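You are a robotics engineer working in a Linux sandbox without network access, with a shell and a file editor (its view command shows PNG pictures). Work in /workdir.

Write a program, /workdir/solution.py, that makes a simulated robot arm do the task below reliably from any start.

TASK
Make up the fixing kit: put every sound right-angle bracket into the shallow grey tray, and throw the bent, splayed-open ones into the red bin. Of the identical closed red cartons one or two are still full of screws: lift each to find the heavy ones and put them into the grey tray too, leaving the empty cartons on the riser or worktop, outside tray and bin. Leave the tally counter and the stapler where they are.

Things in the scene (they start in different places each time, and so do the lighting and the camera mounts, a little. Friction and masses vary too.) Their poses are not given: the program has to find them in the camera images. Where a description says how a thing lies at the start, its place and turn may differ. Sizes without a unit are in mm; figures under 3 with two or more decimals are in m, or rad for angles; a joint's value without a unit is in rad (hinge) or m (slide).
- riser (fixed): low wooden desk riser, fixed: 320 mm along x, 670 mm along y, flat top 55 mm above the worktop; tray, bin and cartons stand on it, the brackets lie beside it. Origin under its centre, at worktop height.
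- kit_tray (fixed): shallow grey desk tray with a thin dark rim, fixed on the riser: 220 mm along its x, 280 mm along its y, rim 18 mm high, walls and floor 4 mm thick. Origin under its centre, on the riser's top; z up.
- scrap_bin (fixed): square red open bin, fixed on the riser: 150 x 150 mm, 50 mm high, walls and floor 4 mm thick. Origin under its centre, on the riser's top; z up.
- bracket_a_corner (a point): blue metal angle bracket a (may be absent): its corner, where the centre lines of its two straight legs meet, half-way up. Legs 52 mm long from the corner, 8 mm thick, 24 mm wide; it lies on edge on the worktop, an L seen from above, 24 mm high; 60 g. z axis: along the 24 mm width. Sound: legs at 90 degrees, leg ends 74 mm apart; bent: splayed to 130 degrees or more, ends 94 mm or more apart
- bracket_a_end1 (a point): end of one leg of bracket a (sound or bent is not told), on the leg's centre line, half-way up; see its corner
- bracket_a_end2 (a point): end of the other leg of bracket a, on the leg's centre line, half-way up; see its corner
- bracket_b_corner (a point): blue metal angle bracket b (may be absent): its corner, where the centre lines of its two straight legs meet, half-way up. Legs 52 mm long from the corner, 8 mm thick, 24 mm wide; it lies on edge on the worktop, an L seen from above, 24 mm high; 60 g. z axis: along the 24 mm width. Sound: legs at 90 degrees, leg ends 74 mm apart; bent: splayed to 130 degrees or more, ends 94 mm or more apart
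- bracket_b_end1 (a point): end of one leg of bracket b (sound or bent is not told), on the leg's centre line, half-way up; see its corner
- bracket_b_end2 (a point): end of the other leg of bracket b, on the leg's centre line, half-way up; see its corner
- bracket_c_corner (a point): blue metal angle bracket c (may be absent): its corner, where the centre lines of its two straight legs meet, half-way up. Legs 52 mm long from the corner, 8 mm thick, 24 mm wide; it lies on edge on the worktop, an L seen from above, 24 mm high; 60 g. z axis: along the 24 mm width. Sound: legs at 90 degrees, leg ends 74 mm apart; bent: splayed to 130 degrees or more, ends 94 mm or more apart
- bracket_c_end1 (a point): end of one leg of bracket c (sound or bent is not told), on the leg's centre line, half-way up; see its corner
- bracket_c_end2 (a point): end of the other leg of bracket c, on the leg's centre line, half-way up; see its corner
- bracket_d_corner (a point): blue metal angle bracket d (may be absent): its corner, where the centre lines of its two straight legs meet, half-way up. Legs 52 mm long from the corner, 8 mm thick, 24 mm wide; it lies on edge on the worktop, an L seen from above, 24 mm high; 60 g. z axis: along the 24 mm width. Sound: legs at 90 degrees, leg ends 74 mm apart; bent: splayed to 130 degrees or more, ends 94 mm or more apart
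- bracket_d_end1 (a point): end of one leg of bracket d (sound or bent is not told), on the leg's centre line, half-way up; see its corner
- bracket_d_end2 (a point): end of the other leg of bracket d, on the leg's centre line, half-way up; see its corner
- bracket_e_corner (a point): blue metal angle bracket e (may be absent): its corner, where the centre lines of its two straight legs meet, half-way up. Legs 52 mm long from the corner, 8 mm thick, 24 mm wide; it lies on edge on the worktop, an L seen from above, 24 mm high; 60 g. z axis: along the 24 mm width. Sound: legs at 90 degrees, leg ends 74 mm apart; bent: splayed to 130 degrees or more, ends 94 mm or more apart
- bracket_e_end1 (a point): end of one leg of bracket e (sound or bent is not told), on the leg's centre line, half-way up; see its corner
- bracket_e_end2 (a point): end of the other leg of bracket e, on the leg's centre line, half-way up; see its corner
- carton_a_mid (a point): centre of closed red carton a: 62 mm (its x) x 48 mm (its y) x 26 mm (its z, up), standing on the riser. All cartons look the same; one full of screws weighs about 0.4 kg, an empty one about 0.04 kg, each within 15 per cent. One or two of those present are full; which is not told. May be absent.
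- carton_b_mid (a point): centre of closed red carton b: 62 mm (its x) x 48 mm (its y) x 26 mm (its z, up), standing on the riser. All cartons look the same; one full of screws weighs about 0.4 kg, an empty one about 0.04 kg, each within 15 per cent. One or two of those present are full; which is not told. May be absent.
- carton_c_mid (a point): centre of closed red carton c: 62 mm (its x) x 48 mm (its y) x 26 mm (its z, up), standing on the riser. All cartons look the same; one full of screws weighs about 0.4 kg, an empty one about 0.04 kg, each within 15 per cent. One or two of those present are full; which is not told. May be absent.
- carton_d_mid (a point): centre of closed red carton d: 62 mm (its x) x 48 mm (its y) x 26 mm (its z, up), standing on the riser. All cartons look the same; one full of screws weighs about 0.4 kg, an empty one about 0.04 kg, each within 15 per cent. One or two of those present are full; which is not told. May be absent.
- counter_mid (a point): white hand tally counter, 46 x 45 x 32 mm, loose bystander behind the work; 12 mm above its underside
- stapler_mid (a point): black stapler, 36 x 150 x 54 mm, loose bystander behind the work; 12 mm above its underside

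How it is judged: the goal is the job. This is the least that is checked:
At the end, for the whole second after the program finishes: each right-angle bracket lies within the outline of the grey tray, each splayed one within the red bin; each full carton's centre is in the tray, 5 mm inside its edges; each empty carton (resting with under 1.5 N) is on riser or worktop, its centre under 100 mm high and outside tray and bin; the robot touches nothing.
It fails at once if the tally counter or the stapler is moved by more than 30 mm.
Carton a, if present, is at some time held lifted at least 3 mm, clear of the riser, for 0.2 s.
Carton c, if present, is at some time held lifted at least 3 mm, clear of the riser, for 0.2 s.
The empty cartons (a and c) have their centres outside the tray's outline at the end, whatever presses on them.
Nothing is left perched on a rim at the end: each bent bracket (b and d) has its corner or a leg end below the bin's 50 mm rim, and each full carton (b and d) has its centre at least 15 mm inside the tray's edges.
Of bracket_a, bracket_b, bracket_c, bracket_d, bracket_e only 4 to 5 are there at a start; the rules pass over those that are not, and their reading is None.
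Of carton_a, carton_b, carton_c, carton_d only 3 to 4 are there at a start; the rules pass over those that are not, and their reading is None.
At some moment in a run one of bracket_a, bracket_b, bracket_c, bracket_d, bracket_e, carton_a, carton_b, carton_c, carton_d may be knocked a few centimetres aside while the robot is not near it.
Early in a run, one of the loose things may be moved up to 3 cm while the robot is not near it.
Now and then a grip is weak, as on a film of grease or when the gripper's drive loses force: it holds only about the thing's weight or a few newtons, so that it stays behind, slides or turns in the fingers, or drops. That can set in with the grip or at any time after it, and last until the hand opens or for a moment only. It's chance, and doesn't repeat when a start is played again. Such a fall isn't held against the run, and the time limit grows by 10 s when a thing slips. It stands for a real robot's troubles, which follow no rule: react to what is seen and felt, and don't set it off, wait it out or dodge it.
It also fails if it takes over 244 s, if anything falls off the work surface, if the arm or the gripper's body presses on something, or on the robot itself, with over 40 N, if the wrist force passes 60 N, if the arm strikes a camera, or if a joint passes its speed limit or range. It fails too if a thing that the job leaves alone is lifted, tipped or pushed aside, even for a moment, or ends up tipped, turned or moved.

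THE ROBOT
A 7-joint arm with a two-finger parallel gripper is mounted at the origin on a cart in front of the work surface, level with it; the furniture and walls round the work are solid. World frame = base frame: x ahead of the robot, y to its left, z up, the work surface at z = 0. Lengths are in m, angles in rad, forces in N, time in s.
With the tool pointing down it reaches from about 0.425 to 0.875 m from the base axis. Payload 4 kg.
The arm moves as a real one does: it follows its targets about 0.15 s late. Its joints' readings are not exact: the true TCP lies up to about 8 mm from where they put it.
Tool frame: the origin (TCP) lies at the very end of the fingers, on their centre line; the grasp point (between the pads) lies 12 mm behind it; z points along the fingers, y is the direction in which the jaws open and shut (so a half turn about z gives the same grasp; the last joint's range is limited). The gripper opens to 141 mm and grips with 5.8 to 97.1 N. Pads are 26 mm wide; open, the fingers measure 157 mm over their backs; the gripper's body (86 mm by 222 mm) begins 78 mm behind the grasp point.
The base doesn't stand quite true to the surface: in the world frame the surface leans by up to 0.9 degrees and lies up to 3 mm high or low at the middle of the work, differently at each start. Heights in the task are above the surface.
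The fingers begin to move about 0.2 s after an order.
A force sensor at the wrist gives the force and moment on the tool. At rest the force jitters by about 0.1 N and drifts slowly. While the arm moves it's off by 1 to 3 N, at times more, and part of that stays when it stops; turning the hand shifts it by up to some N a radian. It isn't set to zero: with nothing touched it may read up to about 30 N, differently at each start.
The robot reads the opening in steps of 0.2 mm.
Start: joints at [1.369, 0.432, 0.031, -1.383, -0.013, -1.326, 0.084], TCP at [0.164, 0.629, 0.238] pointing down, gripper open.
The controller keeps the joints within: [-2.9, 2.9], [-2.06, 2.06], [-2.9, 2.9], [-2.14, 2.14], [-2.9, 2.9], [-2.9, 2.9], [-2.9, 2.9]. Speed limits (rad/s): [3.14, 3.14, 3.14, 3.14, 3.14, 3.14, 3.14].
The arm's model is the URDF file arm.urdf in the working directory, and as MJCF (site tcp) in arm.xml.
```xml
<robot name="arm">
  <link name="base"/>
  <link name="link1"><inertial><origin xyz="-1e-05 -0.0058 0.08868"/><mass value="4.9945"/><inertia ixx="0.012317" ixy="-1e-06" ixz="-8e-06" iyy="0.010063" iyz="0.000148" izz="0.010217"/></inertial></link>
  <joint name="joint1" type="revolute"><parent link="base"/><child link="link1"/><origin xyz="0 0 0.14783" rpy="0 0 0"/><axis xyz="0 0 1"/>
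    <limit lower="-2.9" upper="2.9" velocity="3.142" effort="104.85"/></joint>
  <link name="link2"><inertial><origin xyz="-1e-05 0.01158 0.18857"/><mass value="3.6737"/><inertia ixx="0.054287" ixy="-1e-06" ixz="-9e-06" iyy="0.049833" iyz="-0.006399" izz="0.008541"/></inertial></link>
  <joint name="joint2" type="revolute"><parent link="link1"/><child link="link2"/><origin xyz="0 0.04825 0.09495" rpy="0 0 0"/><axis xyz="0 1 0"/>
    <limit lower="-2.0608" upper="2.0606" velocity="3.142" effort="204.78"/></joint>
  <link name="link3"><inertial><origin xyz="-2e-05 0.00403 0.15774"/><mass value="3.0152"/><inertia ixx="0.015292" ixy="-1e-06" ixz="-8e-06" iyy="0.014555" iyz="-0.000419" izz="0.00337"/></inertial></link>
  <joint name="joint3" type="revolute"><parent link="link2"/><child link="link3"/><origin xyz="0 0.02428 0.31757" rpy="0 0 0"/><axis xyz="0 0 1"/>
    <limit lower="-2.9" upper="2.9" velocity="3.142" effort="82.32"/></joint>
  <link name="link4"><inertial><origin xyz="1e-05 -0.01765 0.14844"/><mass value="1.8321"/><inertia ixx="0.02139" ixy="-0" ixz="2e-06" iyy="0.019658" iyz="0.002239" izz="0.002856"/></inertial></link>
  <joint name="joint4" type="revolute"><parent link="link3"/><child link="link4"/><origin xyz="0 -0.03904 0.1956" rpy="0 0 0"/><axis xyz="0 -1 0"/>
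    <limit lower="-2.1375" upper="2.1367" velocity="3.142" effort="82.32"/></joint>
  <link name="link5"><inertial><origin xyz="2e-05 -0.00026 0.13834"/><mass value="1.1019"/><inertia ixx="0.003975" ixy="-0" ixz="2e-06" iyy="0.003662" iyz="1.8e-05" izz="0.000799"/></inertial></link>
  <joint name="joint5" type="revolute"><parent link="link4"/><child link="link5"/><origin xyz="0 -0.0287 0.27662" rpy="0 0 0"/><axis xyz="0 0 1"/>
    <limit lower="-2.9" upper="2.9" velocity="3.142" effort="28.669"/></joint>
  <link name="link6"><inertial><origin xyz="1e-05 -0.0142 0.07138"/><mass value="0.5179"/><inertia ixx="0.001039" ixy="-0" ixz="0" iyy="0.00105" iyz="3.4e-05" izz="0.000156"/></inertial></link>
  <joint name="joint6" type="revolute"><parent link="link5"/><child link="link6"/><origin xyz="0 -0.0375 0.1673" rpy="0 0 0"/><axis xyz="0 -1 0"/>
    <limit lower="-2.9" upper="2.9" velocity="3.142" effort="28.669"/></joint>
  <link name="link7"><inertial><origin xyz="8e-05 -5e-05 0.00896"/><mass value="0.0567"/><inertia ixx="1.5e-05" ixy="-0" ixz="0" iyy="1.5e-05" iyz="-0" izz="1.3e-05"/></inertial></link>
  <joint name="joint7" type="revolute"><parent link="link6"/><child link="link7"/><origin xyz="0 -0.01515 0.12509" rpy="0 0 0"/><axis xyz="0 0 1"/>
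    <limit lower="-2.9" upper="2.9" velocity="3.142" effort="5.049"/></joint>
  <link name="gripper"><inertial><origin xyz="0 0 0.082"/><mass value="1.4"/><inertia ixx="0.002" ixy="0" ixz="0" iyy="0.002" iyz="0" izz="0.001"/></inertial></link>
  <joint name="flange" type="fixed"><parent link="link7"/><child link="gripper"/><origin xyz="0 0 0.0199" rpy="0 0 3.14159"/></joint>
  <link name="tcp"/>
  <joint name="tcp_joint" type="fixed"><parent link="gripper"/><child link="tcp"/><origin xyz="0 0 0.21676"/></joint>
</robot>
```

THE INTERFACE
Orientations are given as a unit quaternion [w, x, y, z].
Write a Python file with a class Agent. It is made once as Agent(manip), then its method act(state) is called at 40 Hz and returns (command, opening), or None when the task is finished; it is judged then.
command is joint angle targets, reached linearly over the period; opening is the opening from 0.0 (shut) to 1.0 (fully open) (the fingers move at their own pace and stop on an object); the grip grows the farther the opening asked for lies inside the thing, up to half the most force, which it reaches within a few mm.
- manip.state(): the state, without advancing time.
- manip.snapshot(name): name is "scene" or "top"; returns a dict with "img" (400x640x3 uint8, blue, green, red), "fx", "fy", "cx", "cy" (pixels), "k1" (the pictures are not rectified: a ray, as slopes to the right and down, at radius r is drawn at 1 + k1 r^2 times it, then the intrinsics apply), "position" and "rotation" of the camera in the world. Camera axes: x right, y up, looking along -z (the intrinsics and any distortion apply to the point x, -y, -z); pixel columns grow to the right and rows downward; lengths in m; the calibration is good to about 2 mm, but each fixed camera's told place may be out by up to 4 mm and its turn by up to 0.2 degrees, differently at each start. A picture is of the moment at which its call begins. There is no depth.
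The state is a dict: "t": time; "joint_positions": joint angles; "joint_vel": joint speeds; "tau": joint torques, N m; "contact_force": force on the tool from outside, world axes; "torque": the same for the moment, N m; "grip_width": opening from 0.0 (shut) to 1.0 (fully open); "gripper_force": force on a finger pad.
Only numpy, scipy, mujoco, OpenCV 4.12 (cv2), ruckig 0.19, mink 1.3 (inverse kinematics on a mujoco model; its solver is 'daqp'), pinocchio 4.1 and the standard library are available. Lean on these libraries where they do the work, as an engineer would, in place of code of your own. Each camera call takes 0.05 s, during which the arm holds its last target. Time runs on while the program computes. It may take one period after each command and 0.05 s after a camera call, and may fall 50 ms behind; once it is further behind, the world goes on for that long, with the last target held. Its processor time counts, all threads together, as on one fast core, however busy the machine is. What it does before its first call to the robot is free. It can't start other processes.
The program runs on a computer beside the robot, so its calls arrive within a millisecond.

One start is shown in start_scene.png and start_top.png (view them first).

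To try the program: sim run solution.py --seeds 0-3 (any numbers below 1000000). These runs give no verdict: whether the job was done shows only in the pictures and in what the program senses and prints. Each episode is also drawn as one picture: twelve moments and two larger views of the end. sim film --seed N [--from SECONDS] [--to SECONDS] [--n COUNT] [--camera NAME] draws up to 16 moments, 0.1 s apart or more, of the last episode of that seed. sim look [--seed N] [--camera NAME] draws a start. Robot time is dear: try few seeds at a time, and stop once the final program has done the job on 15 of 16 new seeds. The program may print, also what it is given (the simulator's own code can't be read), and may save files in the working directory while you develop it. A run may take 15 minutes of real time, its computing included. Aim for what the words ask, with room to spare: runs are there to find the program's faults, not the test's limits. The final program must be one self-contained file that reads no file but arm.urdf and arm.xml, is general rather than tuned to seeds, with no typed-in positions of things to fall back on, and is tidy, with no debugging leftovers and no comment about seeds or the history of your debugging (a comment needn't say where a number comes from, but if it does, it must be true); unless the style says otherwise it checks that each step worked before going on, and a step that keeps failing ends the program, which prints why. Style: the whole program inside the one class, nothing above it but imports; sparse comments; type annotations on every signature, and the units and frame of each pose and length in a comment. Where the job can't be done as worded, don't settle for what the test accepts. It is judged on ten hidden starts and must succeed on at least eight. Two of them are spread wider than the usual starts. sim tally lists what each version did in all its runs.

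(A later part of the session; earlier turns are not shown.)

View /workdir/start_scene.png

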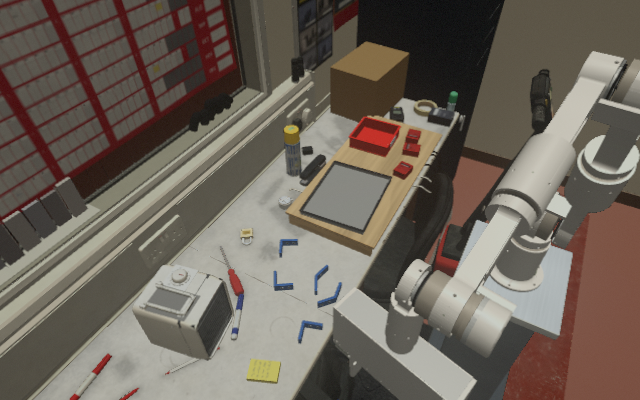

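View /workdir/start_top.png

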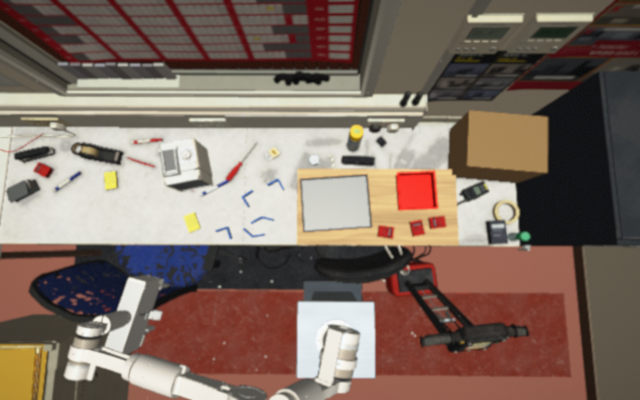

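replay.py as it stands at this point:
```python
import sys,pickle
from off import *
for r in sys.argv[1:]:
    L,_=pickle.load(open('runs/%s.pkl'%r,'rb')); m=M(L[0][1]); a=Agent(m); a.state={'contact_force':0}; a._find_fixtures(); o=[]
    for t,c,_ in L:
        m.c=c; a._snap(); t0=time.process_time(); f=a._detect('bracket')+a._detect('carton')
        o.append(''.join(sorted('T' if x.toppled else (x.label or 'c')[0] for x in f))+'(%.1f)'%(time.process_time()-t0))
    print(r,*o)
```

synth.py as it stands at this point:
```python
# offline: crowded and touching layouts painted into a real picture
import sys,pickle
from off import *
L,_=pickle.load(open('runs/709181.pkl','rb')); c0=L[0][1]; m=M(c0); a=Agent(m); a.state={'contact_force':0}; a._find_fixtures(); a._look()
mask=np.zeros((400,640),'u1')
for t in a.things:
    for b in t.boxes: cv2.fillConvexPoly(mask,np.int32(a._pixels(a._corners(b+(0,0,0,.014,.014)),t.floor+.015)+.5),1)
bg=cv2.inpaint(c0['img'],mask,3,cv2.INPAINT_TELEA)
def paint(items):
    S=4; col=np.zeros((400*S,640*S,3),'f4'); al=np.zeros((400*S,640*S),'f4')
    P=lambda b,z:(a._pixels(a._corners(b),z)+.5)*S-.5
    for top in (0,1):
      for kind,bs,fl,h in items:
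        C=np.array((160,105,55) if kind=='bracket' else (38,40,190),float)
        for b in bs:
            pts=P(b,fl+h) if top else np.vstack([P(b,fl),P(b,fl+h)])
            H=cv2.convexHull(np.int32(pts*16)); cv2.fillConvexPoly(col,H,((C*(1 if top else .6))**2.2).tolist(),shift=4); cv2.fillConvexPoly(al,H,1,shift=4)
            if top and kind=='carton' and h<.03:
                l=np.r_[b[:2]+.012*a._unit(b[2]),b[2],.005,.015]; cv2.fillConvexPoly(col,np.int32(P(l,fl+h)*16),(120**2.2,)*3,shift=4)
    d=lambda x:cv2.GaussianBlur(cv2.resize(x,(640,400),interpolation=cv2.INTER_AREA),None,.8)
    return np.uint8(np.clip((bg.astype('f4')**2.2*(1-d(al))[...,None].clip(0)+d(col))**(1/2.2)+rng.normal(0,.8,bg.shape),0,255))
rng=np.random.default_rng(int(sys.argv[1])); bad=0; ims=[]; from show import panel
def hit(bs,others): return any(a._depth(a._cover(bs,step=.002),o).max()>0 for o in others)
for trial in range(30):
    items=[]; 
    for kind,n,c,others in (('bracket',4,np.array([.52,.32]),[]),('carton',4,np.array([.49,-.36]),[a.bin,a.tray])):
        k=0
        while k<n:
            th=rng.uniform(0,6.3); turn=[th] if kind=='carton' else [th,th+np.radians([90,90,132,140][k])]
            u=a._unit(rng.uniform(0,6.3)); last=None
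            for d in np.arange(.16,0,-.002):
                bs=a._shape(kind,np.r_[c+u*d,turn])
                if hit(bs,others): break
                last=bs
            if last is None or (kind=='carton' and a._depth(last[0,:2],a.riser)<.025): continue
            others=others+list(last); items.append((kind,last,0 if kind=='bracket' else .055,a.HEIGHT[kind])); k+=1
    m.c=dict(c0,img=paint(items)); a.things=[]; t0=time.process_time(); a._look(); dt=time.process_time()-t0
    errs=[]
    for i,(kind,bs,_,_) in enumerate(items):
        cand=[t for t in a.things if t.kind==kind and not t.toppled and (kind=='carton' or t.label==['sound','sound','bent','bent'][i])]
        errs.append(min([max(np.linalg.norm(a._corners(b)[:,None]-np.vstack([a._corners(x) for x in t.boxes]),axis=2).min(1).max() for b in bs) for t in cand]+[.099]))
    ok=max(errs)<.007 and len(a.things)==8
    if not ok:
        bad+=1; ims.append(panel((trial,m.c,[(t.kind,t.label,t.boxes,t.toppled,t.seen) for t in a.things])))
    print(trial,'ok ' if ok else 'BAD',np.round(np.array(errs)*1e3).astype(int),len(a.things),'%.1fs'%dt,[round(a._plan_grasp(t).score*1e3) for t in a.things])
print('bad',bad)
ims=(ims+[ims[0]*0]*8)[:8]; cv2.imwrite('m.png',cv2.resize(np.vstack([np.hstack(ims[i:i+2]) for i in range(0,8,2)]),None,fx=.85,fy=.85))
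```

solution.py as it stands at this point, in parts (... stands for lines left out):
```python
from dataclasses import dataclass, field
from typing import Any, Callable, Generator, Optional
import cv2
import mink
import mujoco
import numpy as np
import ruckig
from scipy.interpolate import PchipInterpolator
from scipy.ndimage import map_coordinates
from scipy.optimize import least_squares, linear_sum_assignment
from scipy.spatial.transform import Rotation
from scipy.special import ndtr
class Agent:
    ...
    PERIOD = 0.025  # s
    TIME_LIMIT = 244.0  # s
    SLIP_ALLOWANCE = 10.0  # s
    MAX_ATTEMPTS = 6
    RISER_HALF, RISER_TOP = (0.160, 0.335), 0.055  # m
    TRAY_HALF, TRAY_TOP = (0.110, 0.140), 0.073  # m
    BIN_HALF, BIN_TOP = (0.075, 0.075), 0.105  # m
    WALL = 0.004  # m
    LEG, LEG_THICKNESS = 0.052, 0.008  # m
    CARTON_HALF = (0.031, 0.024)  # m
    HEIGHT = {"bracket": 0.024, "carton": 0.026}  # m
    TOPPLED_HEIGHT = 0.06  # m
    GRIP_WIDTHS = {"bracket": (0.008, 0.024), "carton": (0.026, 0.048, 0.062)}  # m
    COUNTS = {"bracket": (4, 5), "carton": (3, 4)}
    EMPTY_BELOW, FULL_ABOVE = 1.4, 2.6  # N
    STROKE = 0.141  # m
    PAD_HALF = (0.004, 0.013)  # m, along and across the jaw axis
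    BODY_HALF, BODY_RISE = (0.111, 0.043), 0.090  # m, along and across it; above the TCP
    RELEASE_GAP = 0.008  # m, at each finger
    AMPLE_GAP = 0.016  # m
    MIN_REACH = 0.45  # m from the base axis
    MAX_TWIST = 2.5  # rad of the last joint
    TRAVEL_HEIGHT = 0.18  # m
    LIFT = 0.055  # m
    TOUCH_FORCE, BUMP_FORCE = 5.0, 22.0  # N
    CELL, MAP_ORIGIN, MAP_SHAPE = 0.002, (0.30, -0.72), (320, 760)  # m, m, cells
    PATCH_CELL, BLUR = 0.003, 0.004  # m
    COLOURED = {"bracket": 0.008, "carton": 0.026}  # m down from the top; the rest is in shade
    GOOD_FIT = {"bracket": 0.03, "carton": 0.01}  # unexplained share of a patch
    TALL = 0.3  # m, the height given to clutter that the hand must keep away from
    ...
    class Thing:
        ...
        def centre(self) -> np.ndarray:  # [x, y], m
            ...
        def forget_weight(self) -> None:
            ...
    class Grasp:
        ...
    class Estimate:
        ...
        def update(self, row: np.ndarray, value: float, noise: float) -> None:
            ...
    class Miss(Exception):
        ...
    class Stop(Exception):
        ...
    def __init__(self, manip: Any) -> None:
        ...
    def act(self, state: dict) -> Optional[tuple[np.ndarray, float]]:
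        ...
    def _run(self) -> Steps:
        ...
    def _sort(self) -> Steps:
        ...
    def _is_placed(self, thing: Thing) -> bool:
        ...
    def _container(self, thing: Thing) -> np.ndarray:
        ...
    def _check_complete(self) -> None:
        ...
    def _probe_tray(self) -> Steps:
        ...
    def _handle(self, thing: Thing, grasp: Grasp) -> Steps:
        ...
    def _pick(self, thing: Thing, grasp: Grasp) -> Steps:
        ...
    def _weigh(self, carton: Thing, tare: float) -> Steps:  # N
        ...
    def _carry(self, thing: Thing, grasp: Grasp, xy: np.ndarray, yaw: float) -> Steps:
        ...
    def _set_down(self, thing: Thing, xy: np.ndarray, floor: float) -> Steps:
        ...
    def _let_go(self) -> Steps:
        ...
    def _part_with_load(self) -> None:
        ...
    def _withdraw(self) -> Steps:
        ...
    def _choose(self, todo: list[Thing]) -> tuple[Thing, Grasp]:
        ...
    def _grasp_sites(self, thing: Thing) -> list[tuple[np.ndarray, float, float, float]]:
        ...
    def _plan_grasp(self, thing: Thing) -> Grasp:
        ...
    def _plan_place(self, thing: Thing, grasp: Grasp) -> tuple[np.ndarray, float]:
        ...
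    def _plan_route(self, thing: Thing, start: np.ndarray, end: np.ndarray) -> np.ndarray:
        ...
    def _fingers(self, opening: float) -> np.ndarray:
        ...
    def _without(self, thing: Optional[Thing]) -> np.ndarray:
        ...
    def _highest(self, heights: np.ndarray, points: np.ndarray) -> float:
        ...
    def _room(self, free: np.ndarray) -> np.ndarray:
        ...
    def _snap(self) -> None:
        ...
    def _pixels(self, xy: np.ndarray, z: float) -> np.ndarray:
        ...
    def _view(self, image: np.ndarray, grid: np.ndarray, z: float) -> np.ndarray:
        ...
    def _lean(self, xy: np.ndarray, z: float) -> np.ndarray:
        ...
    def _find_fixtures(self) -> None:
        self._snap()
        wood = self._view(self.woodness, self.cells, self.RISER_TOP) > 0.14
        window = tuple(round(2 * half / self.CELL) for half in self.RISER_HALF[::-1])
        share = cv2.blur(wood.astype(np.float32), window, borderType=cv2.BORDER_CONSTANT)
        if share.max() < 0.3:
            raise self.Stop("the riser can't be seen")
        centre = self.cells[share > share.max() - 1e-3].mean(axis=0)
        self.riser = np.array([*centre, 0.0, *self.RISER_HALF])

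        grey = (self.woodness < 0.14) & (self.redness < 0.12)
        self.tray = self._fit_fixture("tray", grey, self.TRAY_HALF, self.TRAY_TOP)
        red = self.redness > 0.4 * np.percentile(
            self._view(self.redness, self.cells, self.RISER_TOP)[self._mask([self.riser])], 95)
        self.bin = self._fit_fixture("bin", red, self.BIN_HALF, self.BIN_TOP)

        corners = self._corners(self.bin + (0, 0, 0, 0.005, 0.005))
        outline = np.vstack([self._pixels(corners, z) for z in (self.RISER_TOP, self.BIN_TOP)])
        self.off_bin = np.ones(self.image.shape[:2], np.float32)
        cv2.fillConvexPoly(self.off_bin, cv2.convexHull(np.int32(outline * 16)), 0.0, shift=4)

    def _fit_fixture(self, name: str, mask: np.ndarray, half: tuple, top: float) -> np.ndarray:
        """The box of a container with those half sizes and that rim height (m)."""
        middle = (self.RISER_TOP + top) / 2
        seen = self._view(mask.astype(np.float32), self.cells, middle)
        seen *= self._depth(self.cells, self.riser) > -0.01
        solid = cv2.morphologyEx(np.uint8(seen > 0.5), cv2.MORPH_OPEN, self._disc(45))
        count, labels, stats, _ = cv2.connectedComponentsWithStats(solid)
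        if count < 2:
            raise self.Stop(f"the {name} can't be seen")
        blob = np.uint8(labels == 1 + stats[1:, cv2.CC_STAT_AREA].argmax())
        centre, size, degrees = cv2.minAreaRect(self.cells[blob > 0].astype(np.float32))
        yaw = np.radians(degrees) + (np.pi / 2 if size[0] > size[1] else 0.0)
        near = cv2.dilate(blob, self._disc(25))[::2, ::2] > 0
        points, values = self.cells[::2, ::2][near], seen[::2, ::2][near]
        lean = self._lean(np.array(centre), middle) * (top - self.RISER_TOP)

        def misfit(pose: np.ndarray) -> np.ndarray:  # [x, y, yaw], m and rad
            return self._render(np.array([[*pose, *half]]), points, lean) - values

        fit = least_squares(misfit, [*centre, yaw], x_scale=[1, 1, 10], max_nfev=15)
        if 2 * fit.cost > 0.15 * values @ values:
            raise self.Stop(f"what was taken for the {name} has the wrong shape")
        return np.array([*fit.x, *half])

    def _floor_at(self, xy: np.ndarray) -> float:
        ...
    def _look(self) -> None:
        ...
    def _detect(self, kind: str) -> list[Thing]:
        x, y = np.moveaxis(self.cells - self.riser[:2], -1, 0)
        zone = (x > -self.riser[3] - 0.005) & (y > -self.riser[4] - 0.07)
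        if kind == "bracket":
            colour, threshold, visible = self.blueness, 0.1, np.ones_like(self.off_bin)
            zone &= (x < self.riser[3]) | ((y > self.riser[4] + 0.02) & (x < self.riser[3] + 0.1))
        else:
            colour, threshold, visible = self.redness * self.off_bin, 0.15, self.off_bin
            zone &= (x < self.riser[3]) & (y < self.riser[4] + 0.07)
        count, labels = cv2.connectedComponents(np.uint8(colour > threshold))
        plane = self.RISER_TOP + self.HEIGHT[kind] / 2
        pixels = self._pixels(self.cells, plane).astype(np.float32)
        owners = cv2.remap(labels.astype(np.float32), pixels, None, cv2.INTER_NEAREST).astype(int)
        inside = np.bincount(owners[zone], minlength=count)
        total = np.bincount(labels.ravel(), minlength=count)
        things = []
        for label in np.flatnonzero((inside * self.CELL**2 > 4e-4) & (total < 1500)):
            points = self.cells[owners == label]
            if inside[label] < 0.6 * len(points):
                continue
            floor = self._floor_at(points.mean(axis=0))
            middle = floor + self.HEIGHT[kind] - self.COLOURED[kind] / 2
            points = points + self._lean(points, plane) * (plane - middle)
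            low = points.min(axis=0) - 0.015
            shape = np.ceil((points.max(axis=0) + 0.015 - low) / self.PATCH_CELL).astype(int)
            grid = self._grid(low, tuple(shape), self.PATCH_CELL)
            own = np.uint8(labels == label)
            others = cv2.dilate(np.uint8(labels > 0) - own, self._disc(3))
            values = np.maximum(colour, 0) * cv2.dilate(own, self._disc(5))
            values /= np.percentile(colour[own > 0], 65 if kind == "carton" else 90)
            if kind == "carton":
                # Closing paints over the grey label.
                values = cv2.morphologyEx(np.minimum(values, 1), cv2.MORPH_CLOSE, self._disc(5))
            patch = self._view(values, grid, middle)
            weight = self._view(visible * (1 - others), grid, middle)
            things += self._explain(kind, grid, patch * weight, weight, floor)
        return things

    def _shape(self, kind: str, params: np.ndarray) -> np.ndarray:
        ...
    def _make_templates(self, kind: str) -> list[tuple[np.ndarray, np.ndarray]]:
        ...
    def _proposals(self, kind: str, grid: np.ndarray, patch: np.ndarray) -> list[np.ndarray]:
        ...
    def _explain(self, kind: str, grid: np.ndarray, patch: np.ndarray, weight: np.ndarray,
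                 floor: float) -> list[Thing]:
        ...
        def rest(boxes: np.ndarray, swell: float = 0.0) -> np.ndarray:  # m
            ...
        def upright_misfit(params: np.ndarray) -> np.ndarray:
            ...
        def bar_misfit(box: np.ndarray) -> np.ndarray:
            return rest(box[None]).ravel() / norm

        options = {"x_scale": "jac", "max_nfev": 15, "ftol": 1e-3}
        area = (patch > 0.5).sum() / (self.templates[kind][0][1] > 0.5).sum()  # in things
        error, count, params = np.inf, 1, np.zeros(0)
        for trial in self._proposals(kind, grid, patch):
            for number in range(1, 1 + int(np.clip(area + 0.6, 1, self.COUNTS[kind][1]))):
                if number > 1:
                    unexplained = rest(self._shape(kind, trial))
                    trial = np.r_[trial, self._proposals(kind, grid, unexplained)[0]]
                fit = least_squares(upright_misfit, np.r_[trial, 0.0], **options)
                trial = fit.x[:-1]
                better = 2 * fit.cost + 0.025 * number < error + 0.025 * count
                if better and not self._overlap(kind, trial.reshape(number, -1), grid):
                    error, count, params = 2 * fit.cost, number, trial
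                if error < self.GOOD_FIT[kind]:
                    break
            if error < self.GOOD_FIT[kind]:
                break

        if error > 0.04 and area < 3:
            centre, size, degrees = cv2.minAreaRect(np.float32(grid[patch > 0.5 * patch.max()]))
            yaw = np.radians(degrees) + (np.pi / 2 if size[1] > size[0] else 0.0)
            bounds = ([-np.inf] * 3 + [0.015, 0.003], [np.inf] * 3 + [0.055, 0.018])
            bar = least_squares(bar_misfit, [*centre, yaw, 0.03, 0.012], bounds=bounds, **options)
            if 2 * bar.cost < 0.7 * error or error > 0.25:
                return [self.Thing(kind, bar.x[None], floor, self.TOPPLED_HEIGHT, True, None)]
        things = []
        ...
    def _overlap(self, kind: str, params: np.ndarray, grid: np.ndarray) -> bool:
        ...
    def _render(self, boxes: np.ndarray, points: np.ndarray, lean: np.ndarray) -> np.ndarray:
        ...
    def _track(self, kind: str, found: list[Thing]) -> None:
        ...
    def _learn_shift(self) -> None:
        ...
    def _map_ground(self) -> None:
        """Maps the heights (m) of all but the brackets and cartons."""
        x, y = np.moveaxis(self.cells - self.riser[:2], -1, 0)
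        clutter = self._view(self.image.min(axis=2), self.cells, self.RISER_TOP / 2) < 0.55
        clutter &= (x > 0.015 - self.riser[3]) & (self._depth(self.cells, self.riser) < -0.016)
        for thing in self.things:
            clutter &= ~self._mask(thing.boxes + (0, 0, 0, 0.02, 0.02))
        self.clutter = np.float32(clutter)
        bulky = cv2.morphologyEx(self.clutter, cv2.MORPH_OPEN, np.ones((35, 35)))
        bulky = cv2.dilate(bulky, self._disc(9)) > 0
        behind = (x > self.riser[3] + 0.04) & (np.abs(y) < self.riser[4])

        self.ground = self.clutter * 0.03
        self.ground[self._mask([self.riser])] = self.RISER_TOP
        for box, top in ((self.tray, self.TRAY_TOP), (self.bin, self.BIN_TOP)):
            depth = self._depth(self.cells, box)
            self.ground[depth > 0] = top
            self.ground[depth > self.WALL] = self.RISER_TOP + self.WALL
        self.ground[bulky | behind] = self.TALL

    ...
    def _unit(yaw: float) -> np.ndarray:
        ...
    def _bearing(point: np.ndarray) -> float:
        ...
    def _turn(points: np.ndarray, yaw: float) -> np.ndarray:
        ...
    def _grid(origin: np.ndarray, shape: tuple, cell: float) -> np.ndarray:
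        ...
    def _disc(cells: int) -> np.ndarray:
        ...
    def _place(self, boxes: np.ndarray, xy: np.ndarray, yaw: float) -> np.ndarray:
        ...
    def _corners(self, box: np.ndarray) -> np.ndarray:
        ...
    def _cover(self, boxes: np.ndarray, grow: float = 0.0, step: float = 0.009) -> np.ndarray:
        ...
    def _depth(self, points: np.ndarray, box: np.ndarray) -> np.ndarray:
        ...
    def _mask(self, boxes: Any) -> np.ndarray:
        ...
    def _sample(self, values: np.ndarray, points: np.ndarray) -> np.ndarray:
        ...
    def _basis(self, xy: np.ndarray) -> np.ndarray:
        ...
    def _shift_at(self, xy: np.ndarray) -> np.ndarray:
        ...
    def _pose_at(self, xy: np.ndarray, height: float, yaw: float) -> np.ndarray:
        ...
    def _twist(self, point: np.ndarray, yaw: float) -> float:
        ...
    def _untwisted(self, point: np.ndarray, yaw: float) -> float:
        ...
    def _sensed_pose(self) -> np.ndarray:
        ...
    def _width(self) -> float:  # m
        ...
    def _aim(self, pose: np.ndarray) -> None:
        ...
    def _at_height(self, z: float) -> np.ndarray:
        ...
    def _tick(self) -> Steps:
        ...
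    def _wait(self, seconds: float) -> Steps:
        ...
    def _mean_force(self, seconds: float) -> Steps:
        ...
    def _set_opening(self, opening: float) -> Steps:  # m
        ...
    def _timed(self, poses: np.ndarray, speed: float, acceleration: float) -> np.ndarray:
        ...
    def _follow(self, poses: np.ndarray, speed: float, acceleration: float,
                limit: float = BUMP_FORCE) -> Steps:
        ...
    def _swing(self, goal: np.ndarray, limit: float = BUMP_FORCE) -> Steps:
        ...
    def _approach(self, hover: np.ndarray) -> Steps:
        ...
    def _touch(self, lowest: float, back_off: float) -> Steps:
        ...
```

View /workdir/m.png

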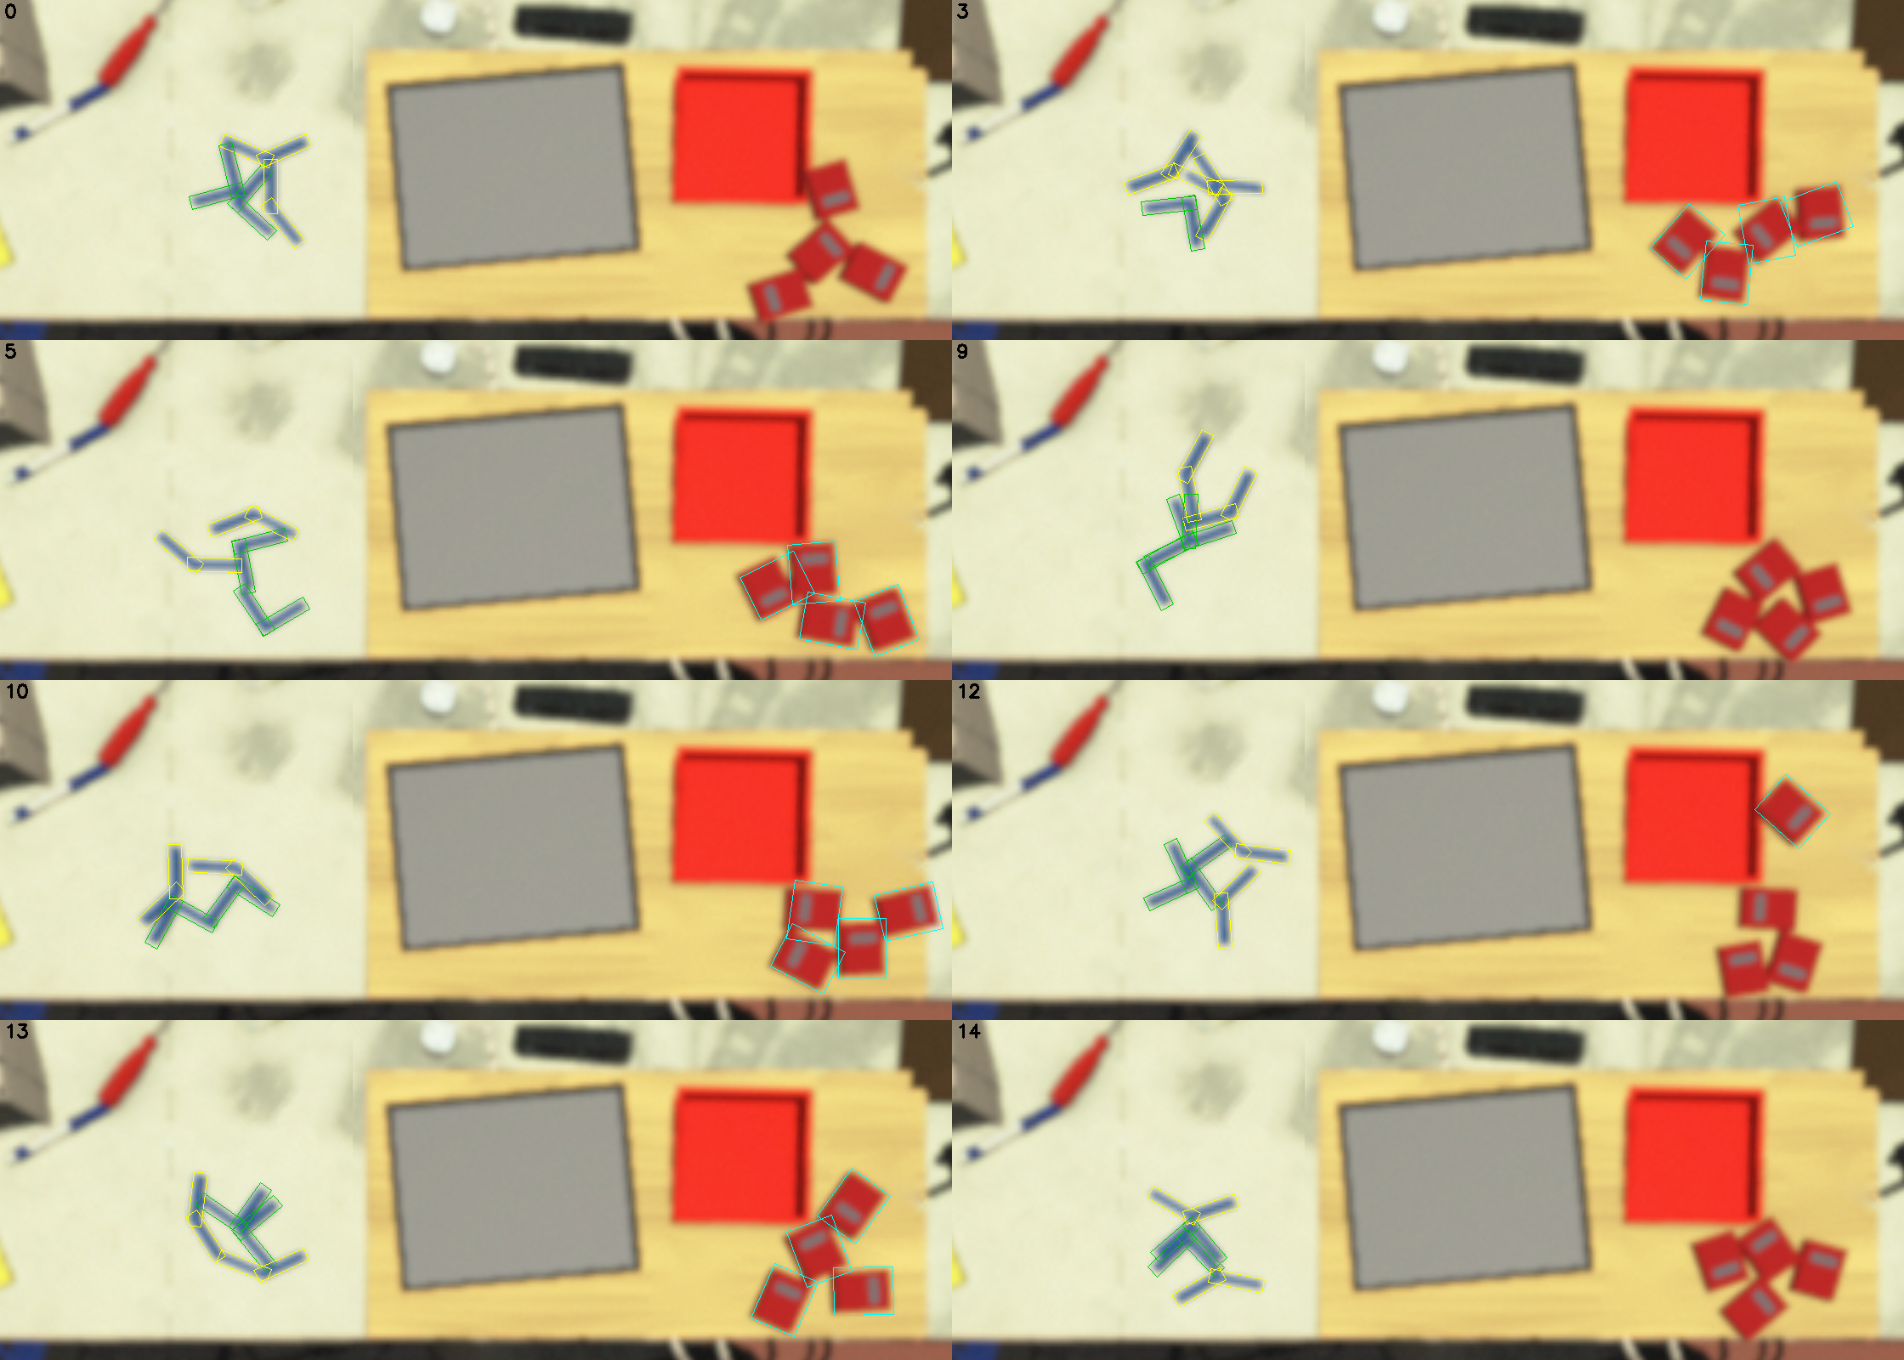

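```bash
cd /workdir; cat > ed.py <<'E'
s=open('solution.py').read()
def rep(a,b):
    global s
    assert s.count(a)==1,(s.count(a),a)
    s=s.replace(a,b)
def between(a,b,new):
    global s
    i=s.index(a); j=s.index(b,i); s=s[:i]+new+s[j:]
def save(): open('solution.py','w').write(s)
E
python3 - <<'E'
from ed import *
between('''        corners = self._corners(self.bin + (0''','''    def _fit_fixture''','''        # Where to search: the riser and the worktop beside it, but not behind it.
        (back, left), (front, right) = self._corners(self.riser)[[0, 2]]
        on_riser = self._silhouette([front, back], [right - 0.07, left + 0.07], [self.RISER_TOP])
        beside = self._silhouette([front, back + 0.1], [left + 0.02, left + 0.55], [0.0])
        outline = self._corners(self.bin + (0, 0, 0, 0.005, 0.005))
        self.zones = {
            "bracket": np.maximum(on_riser, beside),
            "carton": on_riser * (1 - self._hull(outline, [self.RISER_TOP, self.BIN_TOP])),
        }

    def _hull(self, points: np.ndarray, heights: list[float]) -> np.ndarray:
        """Picture mask of the prism over points [x, y] between those heights (m)."""
        pixels = np.vstack([self._pixels(points, z) for z in heights])
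        mask = np.zeros(self.image.shape[:2], np.float32)
        return cv2.fillConvexPoly(mask, cv2.convexHull(np.int32(pixels * 16)), 1.0, shift=4)

''')
rep('''self._silhouette([front, back], [right - 0.07, left + 0.07], [self.RISER_TOP])''','''self._hull(self._corners(self.riser + (0, 0, 0, 0, 0.07)), [self.RISER_TOP])''')
rep('''        (back, left), (front, right) = self._corners(self.riser)[[0, 2]]
''','')
rep('''self._silhouette([front, back + 0.1], [left + 0.02, left + 0.55], [0.0])''','''self._hull(self._corners(self.riser + (0.05, 0.62, 0, 0.05, -0.07)), [0.0])''')
between('''        x, y = np.moveaxis(self.cells - self.riser[:2], -1, 0)
        zone =''','''            floor = self._floor_at(points''','''        zone = self.zones[kind]
        colour, threshold = (self.blueness, 0.1) if kind == "bracket" else (self.redness, 0.15)
        colour = colour * zone
        _, labels = cv2.connectedComponents(np.uint8(colour > threshold))
        plane = self.RISER_TOP + self.HEIGHT[kind] / 2  # m
        pixels = self._pixels(self.cells, plane).astype(np.float32)
        owners = cv2.remap(labels.astype(np.float32), pixels, None, cv2.INTER_NEAREST).astype(int)
        things = []
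        for label in 1 + np.flatnonzero(np.bincount(owners.ravel())[1:] * self.CELL**2 > 4e-4):
            points = self.cells[owners == label]
            if points[:, 0].max() < self.riser[0] - self.riser[3] + 0.012:
                continue  # a strip of the floor, seen past the front edge
''')
rep('''                # Closing paints over the grey label.
                values = cv2.morphologyEx(np.minimum(values, 1), cv2.MORPH_CLOSE, self._disc(5))
''','''                # Paint over the grey label, but not over wood between two cartons.
                values = np.minimum(values, 1)
                holes = cv2.morphologyEx(values, cv2.MORPH_BLACKHAT, self._disc(5))
                values += holes * np.clip(1.3 - self.woodness / 0.06, 0, 1)
''')
rep("visible * (1 - others)","zone * (1 - others)")
rep('''        things = []
        for p in params''','''        if error > 0.25:
            return []
        things = []
        for p in params''')
save()
E
sed -i "s/('bracket',4,/('bracket',N,/; s/('carton',4,/('carton',N,/; s/^rng=/N=int(sys.argv[2]); rng=/; s/len(a.things)==8/len(a.things)==2*N/; s/\[90,90,132,140\]/[90,132,90,140]/; s/\['sound','sound','bent','bent'\]/['sound','bent','sound','bent']/" synth.py
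export OMP_NUM_THREADS=1; python3 off.py | cut -c1-15,30- | awk '{print $2, gsub(/sound/,""), gsub(/bent/,""), gsub(/None/,""), $NF}' | tr '\n' '|'; python3 replay.py 709183 709181; python3 synth.py 0 3 | grep -i bad; python3 synth.py 0 2
```

```text
0.43 3 2 3 0.5]]|0.37 3 1 3 0.49]]|0.39 3 1 3 0.49]]|0.38 3 1 4 0.49]]|0.42 3 1 3 0.5]]|0.46 3 2 4 0.5]]|0.45 2 2 3 0.5]]|0.46 3 2 4 0.5]]|0.36 3 1 3 0.5]]|0.37 2 2 3 0.5]]|0.41 2 2 3 0.5]]|0.39 2 2 4 0.5]]|0.39 3 1 3 0.5]]|0.40 3 1 3 0.49]]|0.45 2 2 4 0.5]]|709183 Tbcccsss(0.3) Tbcccsss(0.3) Tbcccsss(0.3) Tbcccsss(0.3) Tbcccsss(0.3) Tbcccsss(0.3) Tbcccsss(0.3) Tbcccsss(0.3) Tbcccsss(0.3) Tbcccsss(0.3)
709181 Tbbcccsss(0.4) Tbbcccsss(0.4) Tbbcccsss(0.4) Tbbcccsss(0.4) Tbbcccsss(0.4) Tbbcccsss(0.4) Tbbcccsss(0.4) Tbbcccsss(0.4) Tbbcccsss(0.4) Tbbcccsss(0.4) Tbbcccsss(0.4)
1 BAD [ 2  2  1  3  4 30] 6 1.1s [13, 15, 15, -7, 1, 7]
3 BAD [ 2  1 47 24  2  5] 7 3.4s [4, 15, 16, 0, -3, 7, -1]
6 BAD [ 2  1  1  3 25  3] 6 1.1s [3, 16, 7, 5, 12, 7]
11 BAD [ 1  1  1 21 28  6] 6 2.2s [6, 16, 15, 3, 14, 12]
13 BAD [47  2 48  4 23  3] 6 1.0s [15, 16, 14, 14, 2, 0]
16 BAD [47  2 47  2  2  2] 6 0.5s [-1, 13, 15, 1, 13, 3]
17 BAD [99  1 99  5 22  1] 6 3.3s [3, 16, 15, 2, 6, -5]
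22 BAD [ 1  2  2 15 16  3] 6 1.8s [9, 16, 16, -1, 15, 0]
26 BAD [ 1  1  1 24 24  2] 6 1.0s [16, -2, 2, 1, 14, 2]
28 BAD [18  1 18  3  2  3] 6 0.7s [0, 16, 15, 8, 14, 12]
bad 10
0 ok  [1 1 2 2] 4 0.5s [9, 15, 16, 0]
1 ok  [1 2 2 3] 4 0.4s [8, 15, 16, 5]
2 ok  [2 2 2 2] 4 0.3s [16, 7, 16, 7]
3 ok  [1 1 2 2] 4 0.3s [15, 16, 14, 8]
4 BAD [ 1  1  3 34] 4 0.5s [1, 2, 10, 11]
5 ok  [2 1 4 1] 4 0.3s [16, 13, 13, 0]
6 ok  [1 1 2 1] 4 0.4s [16, 16, 15, 12]
7 ok  [1 1 2 2] 4 0.4s [13, 5, 1, 3]
8 ok  [2 1 4 1] 4 0.3s [16, 16, 0, 12]
9 ok  [1 1 3 2] 4 0.4s [16, 16, 8, 0]
10 ok  [1 1 3 2] 4 0.5s [15, 16, 10, 5]
11 ok  [2 1 2 3] 4 0.3s [6, 16, 14, 12]
12 ok  [1 1 3 1] 4 0.3s [15, 16, 16, 1]
13 ok  [1 1 3 2] 4 0.4s [16, 15, 14, 14]
14 ok  [1 1 2 2] 4 0.6s [15, 16, 14, 6]
15 ok  [2 2 4 0] 4 0.6s [16, 16, -1, 16]
16 ok  [1 1 2 2] 4 0.3s [-2, 5, 11, 14]
17 ok  [1 1 3 2] 4 0.4s [15, 16, 14, 14]
18 ok  [1 2 2 3] 4 0.4s [13, 0, 16, 3]
19 ok  [2 1 2 2] 4 0.4s [16, 16, 14, 14]
20 ok  [1 2 3 1] 4 0.3s [16, 16, 12, 12]
21 ok  [1 1 4 1] 4 0.4s [16, 11, 0, 16]
22 ok  [1 2 2 1] 4 0.3s [5, 3, 5, 16]
23 ok  [1 1 3 3] 4 0.3s [16, 16, 13, 5]
24 ok  [1 1 2 2] 4 0.3s [16, 15, 12, 3]
25 BAD [ 1  1  3 23] 4 0.5s [16, 15, 12, 4]
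26 ok  [2 1 3 2] 4 0.5s [16, 16, 1, 16]
27 ok  [1 1 1 2] 4 0.5s [16, 15, 3, 4]
28 ok  [2 0 2 2] 4 0.4s [15, 16, 14, 3]
29 ok  [2 1 2 2] 4 0.4s [16, 16, 14, 16]
bad 2
```

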